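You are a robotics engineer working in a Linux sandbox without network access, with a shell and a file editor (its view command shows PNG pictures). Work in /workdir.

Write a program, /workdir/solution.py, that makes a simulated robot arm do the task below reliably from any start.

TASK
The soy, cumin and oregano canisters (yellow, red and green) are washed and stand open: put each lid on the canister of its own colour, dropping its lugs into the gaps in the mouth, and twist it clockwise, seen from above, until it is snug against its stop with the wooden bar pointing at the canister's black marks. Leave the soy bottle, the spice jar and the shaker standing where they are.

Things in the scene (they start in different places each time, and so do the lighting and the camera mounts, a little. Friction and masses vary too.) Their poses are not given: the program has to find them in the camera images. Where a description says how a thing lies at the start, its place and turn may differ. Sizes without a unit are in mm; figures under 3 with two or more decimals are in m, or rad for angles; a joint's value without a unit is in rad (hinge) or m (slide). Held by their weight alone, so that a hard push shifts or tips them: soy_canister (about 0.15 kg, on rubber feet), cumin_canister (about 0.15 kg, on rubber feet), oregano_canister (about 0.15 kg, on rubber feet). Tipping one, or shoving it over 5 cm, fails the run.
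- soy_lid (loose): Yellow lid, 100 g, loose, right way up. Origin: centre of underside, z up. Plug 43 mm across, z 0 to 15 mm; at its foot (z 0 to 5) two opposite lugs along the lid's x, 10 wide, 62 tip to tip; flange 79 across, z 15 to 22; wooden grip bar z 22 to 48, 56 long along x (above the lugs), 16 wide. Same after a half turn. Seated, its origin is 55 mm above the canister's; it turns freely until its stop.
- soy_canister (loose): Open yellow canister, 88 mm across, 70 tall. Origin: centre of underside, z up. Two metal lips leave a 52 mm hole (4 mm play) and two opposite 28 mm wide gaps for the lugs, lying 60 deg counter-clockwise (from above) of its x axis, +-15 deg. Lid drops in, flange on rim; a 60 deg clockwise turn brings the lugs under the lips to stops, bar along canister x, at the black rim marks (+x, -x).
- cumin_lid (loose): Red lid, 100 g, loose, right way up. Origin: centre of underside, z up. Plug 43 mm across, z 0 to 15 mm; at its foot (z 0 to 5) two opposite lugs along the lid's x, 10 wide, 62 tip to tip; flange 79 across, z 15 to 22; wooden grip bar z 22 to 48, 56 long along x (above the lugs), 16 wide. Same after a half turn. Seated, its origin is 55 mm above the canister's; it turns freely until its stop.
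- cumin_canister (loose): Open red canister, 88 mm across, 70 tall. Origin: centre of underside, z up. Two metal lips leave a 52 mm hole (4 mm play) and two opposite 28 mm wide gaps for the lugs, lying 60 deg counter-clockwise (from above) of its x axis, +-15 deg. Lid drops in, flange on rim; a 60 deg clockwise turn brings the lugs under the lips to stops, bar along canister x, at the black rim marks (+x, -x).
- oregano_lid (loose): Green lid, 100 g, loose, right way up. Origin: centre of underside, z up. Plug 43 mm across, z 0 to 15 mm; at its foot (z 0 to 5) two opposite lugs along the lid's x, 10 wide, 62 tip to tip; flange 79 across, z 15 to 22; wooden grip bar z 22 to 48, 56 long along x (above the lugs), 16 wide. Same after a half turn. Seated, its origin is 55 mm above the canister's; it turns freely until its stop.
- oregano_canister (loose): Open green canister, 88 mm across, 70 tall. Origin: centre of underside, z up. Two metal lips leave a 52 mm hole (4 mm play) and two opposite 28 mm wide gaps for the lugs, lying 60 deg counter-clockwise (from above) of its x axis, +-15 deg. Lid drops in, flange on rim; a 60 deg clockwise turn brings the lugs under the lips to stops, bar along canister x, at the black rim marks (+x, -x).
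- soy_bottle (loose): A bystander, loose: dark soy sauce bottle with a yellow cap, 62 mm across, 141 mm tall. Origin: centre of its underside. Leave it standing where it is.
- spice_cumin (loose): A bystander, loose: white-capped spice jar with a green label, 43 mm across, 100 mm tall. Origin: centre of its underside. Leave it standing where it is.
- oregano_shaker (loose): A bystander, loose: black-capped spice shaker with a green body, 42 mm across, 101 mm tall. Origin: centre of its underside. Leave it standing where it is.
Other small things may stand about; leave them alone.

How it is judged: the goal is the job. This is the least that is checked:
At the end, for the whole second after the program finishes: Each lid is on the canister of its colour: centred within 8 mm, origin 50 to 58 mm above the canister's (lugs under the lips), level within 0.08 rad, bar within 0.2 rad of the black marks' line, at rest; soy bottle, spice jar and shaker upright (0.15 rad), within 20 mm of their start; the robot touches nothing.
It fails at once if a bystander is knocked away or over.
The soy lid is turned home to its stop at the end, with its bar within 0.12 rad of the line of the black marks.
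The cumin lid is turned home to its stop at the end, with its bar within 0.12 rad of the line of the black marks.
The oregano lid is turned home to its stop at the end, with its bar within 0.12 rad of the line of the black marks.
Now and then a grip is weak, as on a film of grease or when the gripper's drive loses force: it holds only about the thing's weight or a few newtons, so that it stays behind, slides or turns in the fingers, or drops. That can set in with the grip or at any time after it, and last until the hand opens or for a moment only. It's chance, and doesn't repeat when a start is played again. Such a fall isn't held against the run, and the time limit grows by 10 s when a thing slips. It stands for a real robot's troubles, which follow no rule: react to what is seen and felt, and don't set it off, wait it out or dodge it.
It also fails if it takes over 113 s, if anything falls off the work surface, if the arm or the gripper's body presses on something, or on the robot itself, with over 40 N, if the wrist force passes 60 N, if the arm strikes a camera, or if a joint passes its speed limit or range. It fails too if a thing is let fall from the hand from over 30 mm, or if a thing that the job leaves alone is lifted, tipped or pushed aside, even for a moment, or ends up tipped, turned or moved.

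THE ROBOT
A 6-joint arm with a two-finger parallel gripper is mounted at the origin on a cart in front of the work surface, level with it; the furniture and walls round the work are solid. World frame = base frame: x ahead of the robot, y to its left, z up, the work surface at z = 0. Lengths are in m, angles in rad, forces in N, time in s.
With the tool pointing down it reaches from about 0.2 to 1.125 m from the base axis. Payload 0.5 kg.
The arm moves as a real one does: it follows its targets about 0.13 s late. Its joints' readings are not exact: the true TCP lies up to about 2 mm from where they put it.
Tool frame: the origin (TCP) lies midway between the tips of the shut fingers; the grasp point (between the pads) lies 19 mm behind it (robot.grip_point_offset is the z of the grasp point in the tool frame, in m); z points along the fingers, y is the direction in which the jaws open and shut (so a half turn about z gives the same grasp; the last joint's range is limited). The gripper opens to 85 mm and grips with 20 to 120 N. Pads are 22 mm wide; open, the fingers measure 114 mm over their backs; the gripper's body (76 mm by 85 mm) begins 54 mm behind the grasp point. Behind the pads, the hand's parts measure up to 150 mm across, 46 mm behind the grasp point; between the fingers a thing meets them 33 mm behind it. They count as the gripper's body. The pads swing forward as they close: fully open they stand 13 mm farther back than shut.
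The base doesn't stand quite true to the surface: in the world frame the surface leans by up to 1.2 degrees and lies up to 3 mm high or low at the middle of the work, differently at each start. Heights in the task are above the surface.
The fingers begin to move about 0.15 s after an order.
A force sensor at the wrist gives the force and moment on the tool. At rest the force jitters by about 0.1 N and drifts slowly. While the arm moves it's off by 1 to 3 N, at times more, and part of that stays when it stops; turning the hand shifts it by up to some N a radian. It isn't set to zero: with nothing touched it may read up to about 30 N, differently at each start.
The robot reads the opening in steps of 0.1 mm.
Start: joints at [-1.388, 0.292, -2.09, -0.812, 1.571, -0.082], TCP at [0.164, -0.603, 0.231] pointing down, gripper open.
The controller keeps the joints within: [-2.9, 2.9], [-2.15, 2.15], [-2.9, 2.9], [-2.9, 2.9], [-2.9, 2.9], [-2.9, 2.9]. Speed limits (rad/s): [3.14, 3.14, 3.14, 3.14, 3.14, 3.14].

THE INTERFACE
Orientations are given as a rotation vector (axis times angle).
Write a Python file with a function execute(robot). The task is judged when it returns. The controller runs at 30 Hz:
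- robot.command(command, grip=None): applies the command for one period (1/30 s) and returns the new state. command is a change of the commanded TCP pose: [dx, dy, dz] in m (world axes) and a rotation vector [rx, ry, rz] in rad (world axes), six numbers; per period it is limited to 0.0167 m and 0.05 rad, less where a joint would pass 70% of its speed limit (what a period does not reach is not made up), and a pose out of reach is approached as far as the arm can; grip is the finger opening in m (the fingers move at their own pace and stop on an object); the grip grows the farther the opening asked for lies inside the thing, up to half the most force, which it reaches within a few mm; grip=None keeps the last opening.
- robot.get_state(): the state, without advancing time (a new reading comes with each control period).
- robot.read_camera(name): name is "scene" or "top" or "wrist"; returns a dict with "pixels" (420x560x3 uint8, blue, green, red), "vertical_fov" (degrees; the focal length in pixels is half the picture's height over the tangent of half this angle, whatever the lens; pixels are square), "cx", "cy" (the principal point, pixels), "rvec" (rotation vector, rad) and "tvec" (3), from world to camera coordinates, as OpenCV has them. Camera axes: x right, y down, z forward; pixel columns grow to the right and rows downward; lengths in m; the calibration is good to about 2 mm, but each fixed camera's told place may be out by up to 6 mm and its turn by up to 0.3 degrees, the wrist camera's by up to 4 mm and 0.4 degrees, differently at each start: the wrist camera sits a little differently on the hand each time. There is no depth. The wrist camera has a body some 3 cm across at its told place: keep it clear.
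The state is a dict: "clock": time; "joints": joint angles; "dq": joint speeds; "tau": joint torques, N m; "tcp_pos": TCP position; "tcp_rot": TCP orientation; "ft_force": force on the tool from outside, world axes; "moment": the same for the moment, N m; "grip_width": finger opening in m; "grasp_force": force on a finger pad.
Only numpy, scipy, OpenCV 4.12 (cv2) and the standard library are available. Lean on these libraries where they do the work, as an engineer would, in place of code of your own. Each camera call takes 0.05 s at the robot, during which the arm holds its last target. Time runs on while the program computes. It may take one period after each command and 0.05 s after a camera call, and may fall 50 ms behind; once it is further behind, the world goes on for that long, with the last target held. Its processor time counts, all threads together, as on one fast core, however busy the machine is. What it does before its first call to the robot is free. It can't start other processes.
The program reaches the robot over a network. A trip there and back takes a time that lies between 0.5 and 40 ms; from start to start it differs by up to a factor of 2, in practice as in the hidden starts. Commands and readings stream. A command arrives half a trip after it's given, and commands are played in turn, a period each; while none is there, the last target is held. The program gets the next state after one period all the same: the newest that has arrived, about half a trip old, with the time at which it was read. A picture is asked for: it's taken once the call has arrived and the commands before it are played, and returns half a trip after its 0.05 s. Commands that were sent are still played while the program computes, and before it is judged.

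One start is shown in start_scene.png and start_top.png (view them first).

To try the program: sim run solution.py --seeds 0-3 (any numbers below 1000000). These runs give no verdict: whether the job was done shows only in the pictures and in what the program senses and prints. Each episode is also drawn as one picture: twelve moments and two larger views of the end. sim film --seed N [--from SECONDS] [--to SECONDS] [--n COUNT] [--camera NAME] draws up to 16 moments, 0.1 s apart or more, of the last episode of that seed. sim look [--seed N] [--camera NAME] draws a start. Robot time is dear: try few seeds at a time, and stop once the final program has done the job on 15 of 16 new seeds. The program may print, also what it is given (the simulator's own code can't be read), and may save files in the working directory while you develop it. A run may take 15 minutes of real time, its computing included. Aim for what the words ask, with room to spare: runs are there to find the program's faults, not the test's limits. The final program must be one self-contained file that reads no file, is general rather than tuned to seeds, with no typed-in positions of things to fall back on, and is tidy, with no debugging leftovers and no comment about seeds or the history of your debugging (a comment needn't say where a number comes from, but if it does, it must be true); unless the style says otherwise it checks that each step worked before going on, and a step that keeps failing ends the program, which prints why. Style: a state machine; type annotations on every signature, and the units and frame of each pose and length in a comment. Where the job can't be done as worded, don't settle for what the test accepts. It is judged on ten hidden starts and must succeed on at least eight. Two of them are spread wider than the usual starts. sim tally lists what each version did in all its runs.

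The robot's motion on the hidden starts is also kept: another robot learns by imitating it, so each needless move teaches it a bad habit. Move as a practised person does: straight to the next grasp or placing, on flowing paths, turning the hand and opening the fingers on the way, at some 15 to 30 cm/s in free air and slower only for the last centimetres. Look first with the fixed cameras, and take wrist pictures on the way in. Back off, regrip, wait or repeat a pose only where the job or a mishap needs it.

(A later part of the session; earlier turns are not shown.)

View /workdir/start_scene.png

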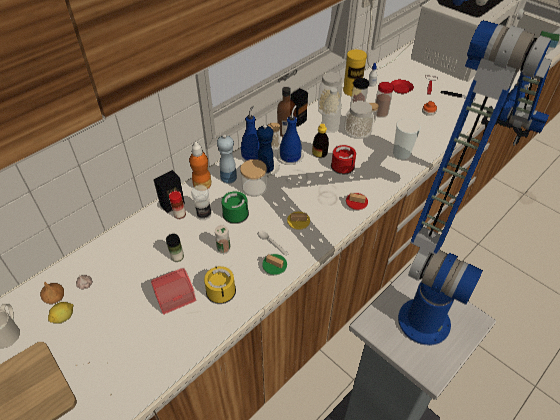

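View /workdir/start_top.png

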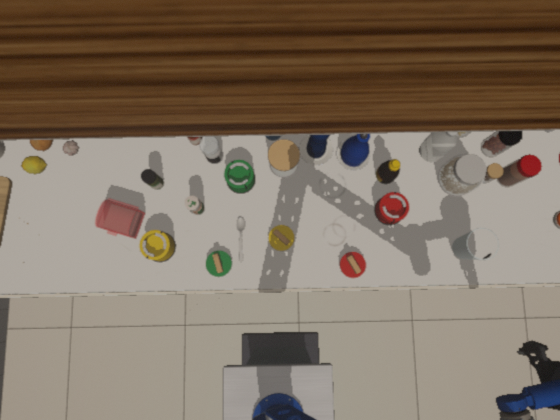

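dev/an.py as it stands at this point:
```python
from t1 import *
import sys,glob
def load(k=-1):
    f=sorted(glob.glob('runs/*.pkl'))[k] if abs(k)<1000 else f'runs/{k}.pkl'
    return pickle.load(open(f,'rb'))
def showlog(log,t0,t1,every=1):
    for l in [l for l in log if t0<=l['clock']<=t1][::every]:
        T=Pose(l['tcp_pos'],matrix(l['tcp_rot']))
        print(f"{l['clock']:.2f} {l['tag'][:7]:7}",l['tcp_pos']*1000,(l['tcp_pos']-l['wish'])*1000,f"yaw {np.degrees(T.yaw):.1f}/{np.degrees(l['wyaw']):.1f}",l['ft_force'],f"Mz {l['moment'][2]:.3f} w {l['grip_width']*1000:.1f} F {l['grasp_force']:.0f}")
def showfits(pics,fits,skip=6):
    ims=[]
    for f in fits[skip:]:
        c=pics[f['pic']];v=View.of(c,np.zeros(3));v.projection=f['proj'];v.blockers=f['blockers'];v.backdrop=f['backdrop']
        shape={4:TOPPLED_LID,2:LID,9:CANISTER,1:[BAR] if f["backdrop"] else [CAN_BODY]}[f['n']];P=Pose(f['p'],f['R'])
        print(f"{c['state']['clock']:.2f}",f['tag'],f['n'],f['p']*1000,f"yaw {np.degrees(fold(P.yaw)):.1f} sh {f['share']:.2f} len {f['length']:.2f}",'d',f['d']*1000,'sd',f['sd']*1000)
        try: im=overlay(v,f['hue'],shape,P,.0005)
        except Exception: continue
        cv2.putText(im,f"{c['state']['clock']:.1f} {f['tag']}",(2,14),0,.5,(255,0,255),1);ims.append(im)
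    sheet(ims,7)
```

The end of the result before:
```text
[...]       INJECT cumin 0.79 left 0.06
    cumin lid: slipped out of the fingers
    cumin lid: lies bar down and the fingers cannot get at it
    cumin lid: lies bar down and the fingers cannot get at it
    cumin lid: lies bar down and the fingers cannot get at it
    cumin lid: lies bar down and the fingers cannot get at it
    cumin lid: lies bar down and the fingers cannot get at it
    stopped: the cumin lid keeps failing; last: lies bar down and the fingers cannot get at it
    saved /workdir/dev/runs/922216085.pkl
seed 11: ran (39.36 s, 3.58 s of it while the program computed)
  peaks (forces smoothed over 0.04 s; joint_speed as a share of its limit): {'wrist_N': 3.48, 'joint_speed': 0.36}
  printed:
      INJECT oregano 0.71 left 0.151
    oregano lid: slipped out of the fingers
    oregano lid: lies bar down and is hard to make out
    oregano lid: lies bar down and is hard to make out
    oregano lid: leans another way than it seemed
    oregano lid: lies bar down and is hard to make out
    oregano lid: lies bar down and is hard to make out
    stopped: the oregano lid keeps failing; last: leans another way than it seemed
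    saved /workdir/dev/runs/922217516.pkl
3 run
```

```bash
cd /workdir/dev; python3 -c "
from an import *
ims=[]
for k in (922208285,922216085,922217516):
  log,pics,fits=load(k);w=[p['pixels'] for p in pics if p['tag'] in('find_lid','right_lid') and p['name']=='wrist'];ims+=w[:3];print(k)
  for f in [f for f in fits if f['n']==4 and f['share']>.6][:8]: print(f['pic'],f['p']*1000,f['R'][:,0],f['R'][:,2],round(f['share'],2),round(f['length'],2))
  t=[p['state']['clock'] for p in pics if p['tag']=='right_lid'][0]
  if k!=922217516: showlog(log,t+.6,t+1.9,2)
log,pics,fits=load(922222105);ims+=[p['pixels'] for p in pics if p['tag'] in ('release','reaim')][1:4];showlog(log,31.5,34.5,3)
for f in fits:
    if 22<pics[f['pic']]['state']['clock']<37 and f['share']>.7: print(pics[f['pic']]['state']['clock'],f['tag'],f['n'],f['p']*1000,round(np.degrees(fold(Pose(f['p'],f['R']).yaw))),f['R'][:,2],round(f['share'],2))
sheet(ims,3)
"
```

View /workdir/dev/o.png

```text
922208285
5 [ 639.53 -127.26   -4.84] [ 0.38 -0.92  0.01] [-0.03  0.    1.  ] 0.89 0.19
6 [ 637.34 -120.67   -4.  ] [ 0.36 -0.93 -0.01] [-0.04 -0.03  1.  ] 0.95 0.17
6 [ 637.15 -120.79   -3.87] [ 0.36 -0.93 -0.01] [-0.04 -0.02  1.  ] 0.94 0.17
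7 [ 637.4  -121.13   -4.21] [ 0.36 -0.93 -0.  ] [-0.04 -0.02  1.  ] 0.88 0.19
8 [ 637.33 -120.45   -3.98] [ 0.36 -0.93 -0.02] [-0.05 -0.03  1.  ] 0.93 0.18
8 [ 637.14 -120.72   -4.04] [ 0.36 -0.93 -0.01] [-0.04 -0.03  1.  ] 0.94 0.18
9 [ 637.16 -121.37   -4.31] [ 0.37 -0.93 -0.  ] [-0.05 -0.02  1.  ] 0.89 0.19
10 [ 637.02 -120.77   -3.96] [ 0.37 -0.93 -0.01] [-0.05 -0.03  1.  ] 0.93 0.18
11.53 right_l [ 671.17 -113.06   89.35] [3.27 0.18 7.38] yaw -67.8/-68.0 [ 0.85 -4.34  0.16] Mz -0.023 w 27.9 F 0
11.59 right_l [ 669.51 -113.2    85.63] [2.71 0.09 7.32] yaw -67.8/-68.1 [ 1.45 -4.74  0.56] Mz -0.006 w 27.9 F 0
11.66 right_l [ 668.01 -113.41   81.84] [ 2.35 -0.06  7.32] yaw -67.9/-68.1 [ 1.22 -3.73  0.57] Mz -0.021 w 27.9 F 0
11.72 right_l [ 666.61 -113.62   78.01] [ 2.12 -0.2   7.34] yaw -68.0/-68.2 [ 0.97 -4.58  0.36] Mz -0.012 w 27.9 F 0
11.79 right_l [ 665.27 -113.81   74.13] [ 1.94 -0.33  7.3 ] yaw -68.1/-68.3 [ 0.91 -4.51 -0.57] Mz -0.007 w 27.9 F 0
11.86 right_l [ 663.97 -113.97   70.24] [ 1.79 -0.42  7.2 ] yaw -68.2/-68.4 [ 0.85 -3.78  0.33] Mz -0.026 w 27.9 F 0
11.93 right_l [ 662.74 -114.03   66.38] [ 1.66 -0.42  7.  ] yaw -68.3/-68.4 [ 1.81 -4.41  0.5 ] Mz -0.030 w 27.9 F 0
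11.99 right_l [ 661.57 -114.03   62.6 ] [ 1.53 -0.37  6.69] yaw -68.3/-68.5 [ 1.88 -3.77  0.17] Mz -0.017 w 27.9 F 0
12.06 right_l [ 660.45 -114.04   58.98] [ 1.38 -0.33  6.28] yaw -68.4/-68.6 [ 1.32 -4.03 -0.06] Mz -0.018 w 27.9 F 0
12.12 right_l [ 659.39 -114.06   55.57] [ 1.2  -0.3   5.77] yaw -68.5/-68.6 [ 1.72 -3.91  0.72] Mz 0.007 w 27.9 F 0
12.19 right_l [ 658.44 -114.07   52.44] [ 1.   -0.27  5.14] yaw -68.6/-68.7 [ 1.62 -4.06  0.7 ] Mz -0.012 w 27.9 F 0
12.26 right_l [ 657.58 -114.09   49.64] [ 0.77 -0.25  4.41] yaw -68.6/-68.7 [ 1.7  -4.03  0.33] Mz -0.009 w 27.9 F 0
12.32 right_l [ 656.85 -114.11   47.24] [ 0.51 -0.25  3.57] yaw -68.7/-68.8 [ 1.25 -3.97  0.37] Mz -0.026 w 27.9 F 0
12.39 right_l [ 657.44 -114.34   46.59] [ 1.4  -0.46  3.89] yaw -68.7/-68.8 [-1.3  -2.33 11.19] Mz -0.174 w 28.1 F 5
12.46 right_l [ 658.   -114.43   46.65] [ 1.89 -0.53  1.64] yaw -68.7/-68.8 [-1.38 -2.08 11.88] Mz -0.222 w 28.1 F 5
12.53 right_l [ 657.98 -114.42   46.64] [ 1.71 -0.48 -4.48] yaw -68.7/-68.8 [-1.43 -2.16 11.88] Mz -0.192 w 28.1 F 5
12.59 right_l [ 657.53 -114.39   46.76] [  1.04  -0.37 -12.98] yaw -68.7/-68.8 [ 0.54 -3.86  5.26] Mz -0.067 w 28.1 F 3
12.66 right_l [ 655.24 -113.89   48.56] [ -1.51   0.22 -21.08] yaw -68.7/-68.7 [ 1.22 -2.85 -1.42] Mz -0.030 w 27.9 F 0
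12.72 right_l [ 653.6  -113.56   54.69] [ -3.4    0.64 -24.85] yaw -68.7/-68.7 [ 0.93 -3.99 -0.19] Mz -0.014 w 27.9 F 0
12.79 right_l [ 652.51 -113.33   63.89] [ -4.72   0.94 -24.27] yaw -68.7/-68.7 [ 0.7  -4.23  0.27] Mz -0.019 w 27.9 F 0
922216085
5 [557.4  171.23  -1.7 ] [-0.1  -1.    0.01] [-0.    0.01  1.  ] 0.78 0.17
8 [559.39 173.65  -1.85] [-0.1  -1.    0.01] [-0.    0.01  1.  ] 1.0 0.22
9 [560.26 171.66  -1.78] [-0.05 -1.    0.02] [-0.03  0.02  1.  ] 0.87 0.16
9 [560.55 172.21  -1.09] [-0.06 -1.    0.01] [-0.03  0.01  1.  ] 0.87 0.16
10 [559.26 171.99   0.43] [-0.11 -0.99  0.01] [-0.    0.01  1.  ] 0.82 0.18
11 [560.39 171.84  -1.19] [-0.07 -1.    0.02] [-0.03  0.02  1.  ] 0.88 0.17
11 [560.45 172.1   -1.01] [-0.07 -1.    0.01] [-0.03  0.01  1.  ] 0.87 0.16
12 [559.13 171.88   0.39] [-0.11 -0.99  0.01] [0.   0.01 1.  ] 0.83 0.18
13.38 right_l [592.52 170.79  91.32] [ 1.28 -0.15  6.83] yaw 84.8/85.1 [1.55 8.16 4.69] Mz 0.271 w 27.9 F 0
13.44 right_l [591.63 170.81  87.97] [ 1.35 -0.19  7.21] yaw 84.9/85.3 [1.53 7.41 4.73] Mz 0.271 w 27.9 F 0
13.51 right_l [590.7  170.87  84.39] [ 1.4  -0.19  7.49] yaw 85.1/85.5 [1.81 7.63 4.91] Mz 0.283 w 27.9 F 0
13.57 right_l [589.73 170.92  80.65] [ 1.42 -0.21  7.66] yaw 85.3/85.7 [2.49 7.24 4.62] Mz 0.260 w 27.9 F 0
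13.64 right_l [588.74 170.97  76.79] [ 1.43 -0.22  7.72] yaw 85.5/85.9 [1.85 6.94 4.78] Mz 0.272 w 27.9 F 0
13.71 right_l [587.75 171.    72.88] [ 1.42 -0.24  7.67] yaw 85.7/86.1 [1.65 7.46 4.5 ] Mz 0.276 w 27.9 F 0
13.78 right_l [586.75 171.04  68.99] [ 1.37 -0.26  7.49] yaw 85.8/86.2 [1.93 7.08 4.18] Mz 0.271 w 27.9 F 0
13.84 right_l [585.78 171.08  65.17] [ 1.29 -0.28  7.2 ] yaw 86.0/86.4 [2.47 6.68 3.81] Mz 0.266 w 27.9 F 0
13.91 right_l [584.83 171.12  61.49] [ 1.18 -0.29  6.79] yaw 86.2/86.5 [2.44 7.62 4.87] Mz 0.277 w 27.9 F 0
13.97 right_l [583.94 171.16  58.  ] [ 1.05 -0.3   6.25] yaw 86.4/86.7 [1.3  7.6  4.58] Mz 0.280 w 27.9 F 0
14.04 right_l [583.12 171.19  54.79] [ 0.88 -0.3   5.59] yaw 86.5/86.8 [1.25 7.35 3.82] Mz 0.272 w 27.9 F 0
14.11 right_l [582.38 171.22  51.9 ] [ 0.67 -0.31  4.8 ] yaw 86.6/86.9 [1.92 7.51 4.59] Mz 0.299 w 27.9 F 0
14.18 right_l [582.74 171.42  50.35] [ 1.43 -0.13  4.83] yaw 86.8/87.0 [-0.34  5.42 19.63] Mz 0.393 w 28.1 F 7
14.24 right_l [584.17 171.43  50.47] [ 2.8  -0.12  2.6 ] yaw 86.9/87.0 [ 0.16  4.8  21.97] Mz 0.440 w 28.1 F 8
14.31 right_l [584.38 171.43  50.53] [ 2.84 -0.1  -3.56] yaw 86.9/86.9 [-0.22  5.51 21.25] Mz 0.434 w 28.1 F 8
14.38 right_l [583.94 171.39  50.63] [  2.18  -0.12 -12.24] yaw 86.9/86.9 [ 0.92  6.92 14.32] Mz 0.321 w 28.1 F 5
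14.44 right_l [581.07 170.85  51.99] [ -0.95  -0.64 -20.95] yaw 86.9/86.9 [1.61 7.4  3.19] Mz 0.281 w 27.9 F 0
14.51 right_l [578.97 170.49  57.56] [ -3.32  -0.98 -25.44] yaw 86.9/86.8 [1.63 7.41 3.08] Mz 0.278 w 27.9 F 0
14.57 right_l [577.36 170.22  66.39] [ -5.15  -1.23 -25.39] yaw 86.9/86.8 [2.23 7.53 3.74] Mz 0.269 w 27.9 F 0
14.64 right_l [576.93 170.36  76.67] [ -5.75  -1.07 -21.33] yaw 86.9/86.8 [1.9  8.18 3.19] Mz 0.294 w 27.9 F 0
922217516
4 [742.85 118.8   -5.18] [-0.88  0.47 -0.05] [-0.01  0.08  1.  ] 0.96 0.23
4 [740.24 117.62  -4.72] [ 0.07 -1.    0.06] [-0.02  0.06  1.  ] 0.96 0.23
8 [737.4  122.21  -8.13] [-0.08 -1.    0.  ] [-0.03  0.01  1.  ] 1.0 0.23
9 [740.39 120.13  -7.65] [-0.01 -1.    0.01] [-0.06  0.01  1.  ] 0.68 0.13
13 [745.07 120.95  -6.44] [-0.13  0.99 -0.  ] [-0.05 -0.01  1.  ] 1.0 0.22
14 [742.14 122.12  -5.12] [ 1.   -0.05  0.03] [-0.03 -0.03  1.  ] 0.97 0.21
18 [737.86 120.56  -8.  ] [-0.05 -1.    0.01] [-0.03  0.01  1.  ] 1.0 0.22
19 [740.56 119.9   -7.46] [ 0.   -1.    0.02] [-0.07  0.02  1.  ] 0.7 0.13
31.50 insert  [462.25 -83.12  99.35] [ 0.15 -0.35  5.21] yaw 78.5/78.4 [-3.53 -1.99 -3.82] Mz -0.027 w 14.1 F 64
31.60 insert  [461.24 -82.81  95.19] [-0.86 -0.05  3.28] yaw 78.5/78.4 [-3.26 -1.74 -4.25] Mz -0.005 w 14.1 F 64
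31.70 twist   [462.37 -83.47  93.52] [ 0.27 -0.71 -0.35] yaw 78.4/78.2 [-6.26 -0.39  9.31] Mz -0.109 w 14.1 F 66
31.80 twist   [462.74 -83.6   93.59] [ 0.66 -0.85 -0.29] yaw 77.9/75.9 [-3.79 -0.99  8.31] Mz 0.013 w 14.1 F 66
31.90 twist   [462.91 -83.67  93.66] [ 0.87 -0.95 -0.22] yaw 75.9/71.3 [-1.47 -2.05  8.  ] Mz 0.029 w 14.1 F 66
32.00 twist   [462.87 -83.66  93.64] [ 0.89 -0.98 -0.23] yaw 71.7/64.9 [-1.72 -2.12  8.29] Mz 0.018 w 14.1 F 66
32.10 twist   [462.97 -83.7   93.71] [ 1.04 -1.08 -0.16] yaw 66.0/58.3 [-1.29 -0.91  6.85] Mz 0.057 w 14.1 F 66
32.20 twist   [463.03 -83.88  93.78] [ 1.15 -1.31 -0.09] yaw 59.7/51.7 [-1.69 -3.1   6.28] Mz 0.157 w 14.1 F 66
32.30 twist   [462.87 -83.83  93.77] [ 1.01 -1.33 -0.11] yaw 53.1/45.1 [-2.31 -3.32  8.31] Mz 0.162 w 14.1 F 66
32.40 twist   [462.78 -83.84  93.76] [ 0.96 -1.4  -0.11] yaw 46.5/38.5 [-3.01 -3.68  8.83] Mz 0.170 w 14.1 F 66
32.50 twist   [462.76 -83.88  93.77] [ 0.96 -1.51 -0.11] yaw 39.9/31.9 [-2.93 -3.27  8.67] Mz 0.180 w 14.1 F 66
32.60 twist   [462.76 -84.03  93.78] [ 0.97 -1.73 -0.09] yaw 33.3/25.7 [-2.78 -2.44  8.47] Mz 0.210 w 14.1 F 66
32.70 twist   [462.75 -84.02  93.79] [ 0.96 -1.77 -0.08] yaw 27.2/21.1 [-2.35 -2.55  8.58] Mz 0.204 w 14.1 F 66
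32.80 twist   [462.75 -84.03  93.8 ] [ 0.97 -1.81 -0.07] yaw 22.4/18.4 [-1.2  -3.94  8.33] Mz 0.185 w 14.1 F 66
32.90 twist   [462.75 -84.07  93.8 ] [ 0.97 -1.86 -0.08] yaw 19.3/16.9 [-1.82 -4.59  9.18] Mz 0.215 w 14.1 F 66
33.00 twist   [462.74 -84.07  93.79] [ 0.95 -1.88 -0.08] yaw 17.3/15.5 [-2.53 -4.15  9.63] Mz 0.210 w 14.1 F 66
33.10 twist   [462.63 -84.11  93.81] [ 0.84 -1.93 -0.06] yaw 15.7/14.1 [-2.49 -4.72  9.2 ] Mz 0.221 w 14.1 F 66
33.20 twist   [462.57 -84.09  93.8 ] [ 0.78 -1.93 -0.08] yaw 14.2/12.7 [-1.81 -5.11  9.2 ] Mz 0.233 w 14.1 F 66
33.30 twist   [462.55 -84.1   93.79] [ 0.76 -1.95 -0.08] yaw 12.8/11.2 [-2.92 -4.53  9.48] Mz 0.211 w 14.1 F 66
33.40 twist   [462.54 -84.1   93.78] [ 0.75 -1.96 -0.09] yaw 11.3/9.8 [-3.39 -4.27  9.34] Mz 0.228 w 14.1 F 66
33.50 release [462.53 -84.1   93.78] [ 0.74 -1.97 -0.1 ] yaw 10.2/9.8 [-3.07 -4.69  9.47] Mz 0.245 w 14.1 F 66
33.60 release [461.66 -83.41  93.21] [-0.13 -1.28 -0.66] yaw 9.6/9.8 [-3.26 -0.69 -4.38] Mz 0.056 w 20.1 F 0
33.76 release [459.72 -82.61  92.16] [-2.09 -0.41 -1.71] yaw 9.5/9.8 [-2.67 -1.24 -2.81] Mz 0.056 w 41.6 F 0
33.86 release [459.47 -82.44  91.95] [-2.64  0.63 -1.92] yaw 9.5/9.8 [-2.64 -1.46 -3.03] Mz 0.060 w 42.0 F 0
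33.96 release [459.26 -82.31  91.79] [-3.31  2.13 -2.08] yaw 9.7/9.8 [-2.75 -1.53 -3.13] Mz 0.059 w 42.0 F 0
34.06 release [459.23 -82.26  91.68] [-3.77  3.46 -2.2 ] yaw 9.9/9.8 [-3.29 -1.32 -3.07] Mz 0.040 w 42.0 F 0
34.16 release [460.68 -83.17  92.2 ] [-2.5   3.11 -1.67] yaw 10.0/9.8 [-2.8  -1.79 -3.25] Mz 0.062 w 42.0 F 0
34.26 grasp   [462.49 -85.24  92.8 ] [-0.69  1.04 -1.07] yaw 10.0/9.8 [-1.94 -1.42 -3.86] Mz 0.042 w 42.0 F 0
34.36 grasp   [464.32 -87.26  93.54] [ 1.14 -0.98 -0.33] yaw 9.9/9.8 [-2.5  -2.08 -3.4 ] Mz 0.054 w 36.1 F 0
34.46 grasp   [464.41 -87.14  94.15] [ 1.22 -0.86  0.28] yaw 9.9/9.8 [-2.32 -0.39 -3.43] Mz 0.062 w 21.3 F 0
22.0083 find_lid 2 [462.12 -83.22  57.63] 71 [ 0.01 -0.01  1.  ] 0.96
22.0083 find_lid 2 [463.26 -77.51  67.96] 71 [-0.03 -0.14  0.99] 0.97
22.0083 find_lid 2 [462.15 -82.14  63.96] 71 [ 0.01 -0.01  1.  ] 0.71
22.0083 find_lid 2 [462.05 -83.23  57.58] 71 [ 0.01 -0.01  1.  ] 0.95
22.0083 find_lid 2 [463.2  -77.8   67.35] 71 [-0.03 -0.13  0.99] 0.97
22.0083 find_lid 2 [462.17 -83.21  57.72] 71 [ 0.01 -0.01  1.  ] 0.96
22.0083 find_lid 2 [463.29 -77.3   68.33] 71 [-0.03 -0.14  0.99] 0.99
25.9333 reaim 2 [ 445.33 -148.95  156.67] 75 [-0. -0.  1.] 0.98
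25.9333 reaim 9 [462.93 -82.93   0.53] 20 [ 0. -0.  1.] 0.99
26.025 carry 2 [ 444.93 -151.27  156.35] 75 [-0. -0.  1.] 0.95
26.025 carry 9 [462.94 -82.75   0.56] 20 [ 0. -0.  1.] 0.99
27.0417 carry 2 [464.61 -84.18 112.88] 80 [-0. -0.  1.] 0.97
27.0417 carry 9 [462.29 -82.93  -0.48] 20 [0. 0. 1.] 0.91
29.3667 reaim 2 [ 447.88 -153.43  160.56] 79 [-0. -0.  1.] 0.97
29.3667 reaim 9 [462.81 -82.03   0.48] 19 [0. 0. 1.] 0.99
29.45 carry 2 [ 447.62 -155.65  160.81] 79 [-0. -0.  1.] 0.97
29.45 carry 9 [462.82 -81.88   0.48] 19 [0. 0. 1.] 0.99
30.5 carry 2 [465.38 -83.54 115.87] 79 [-0.01 -0.    1.  ] 0.97
30.5 carry 9 [462.15 -82.09  -0.37] 19 [ 0. -0.  1.] 0.95
33.725 release 1 [461.38 -83.75  52.98] 10 [-0.  0.  1.] 0.99
33.725 release 1 [463.13 -86.42   1.  ] 10 [0. 0. 1.] 0.95
36.2417 release 1 [460.75 -86.83  52.51] -33 [0. 0. 1.] 0.97
36.2417 release 1 [464.49 -88.64   0.86] -33 [0. 0. 1.] 0.98
```

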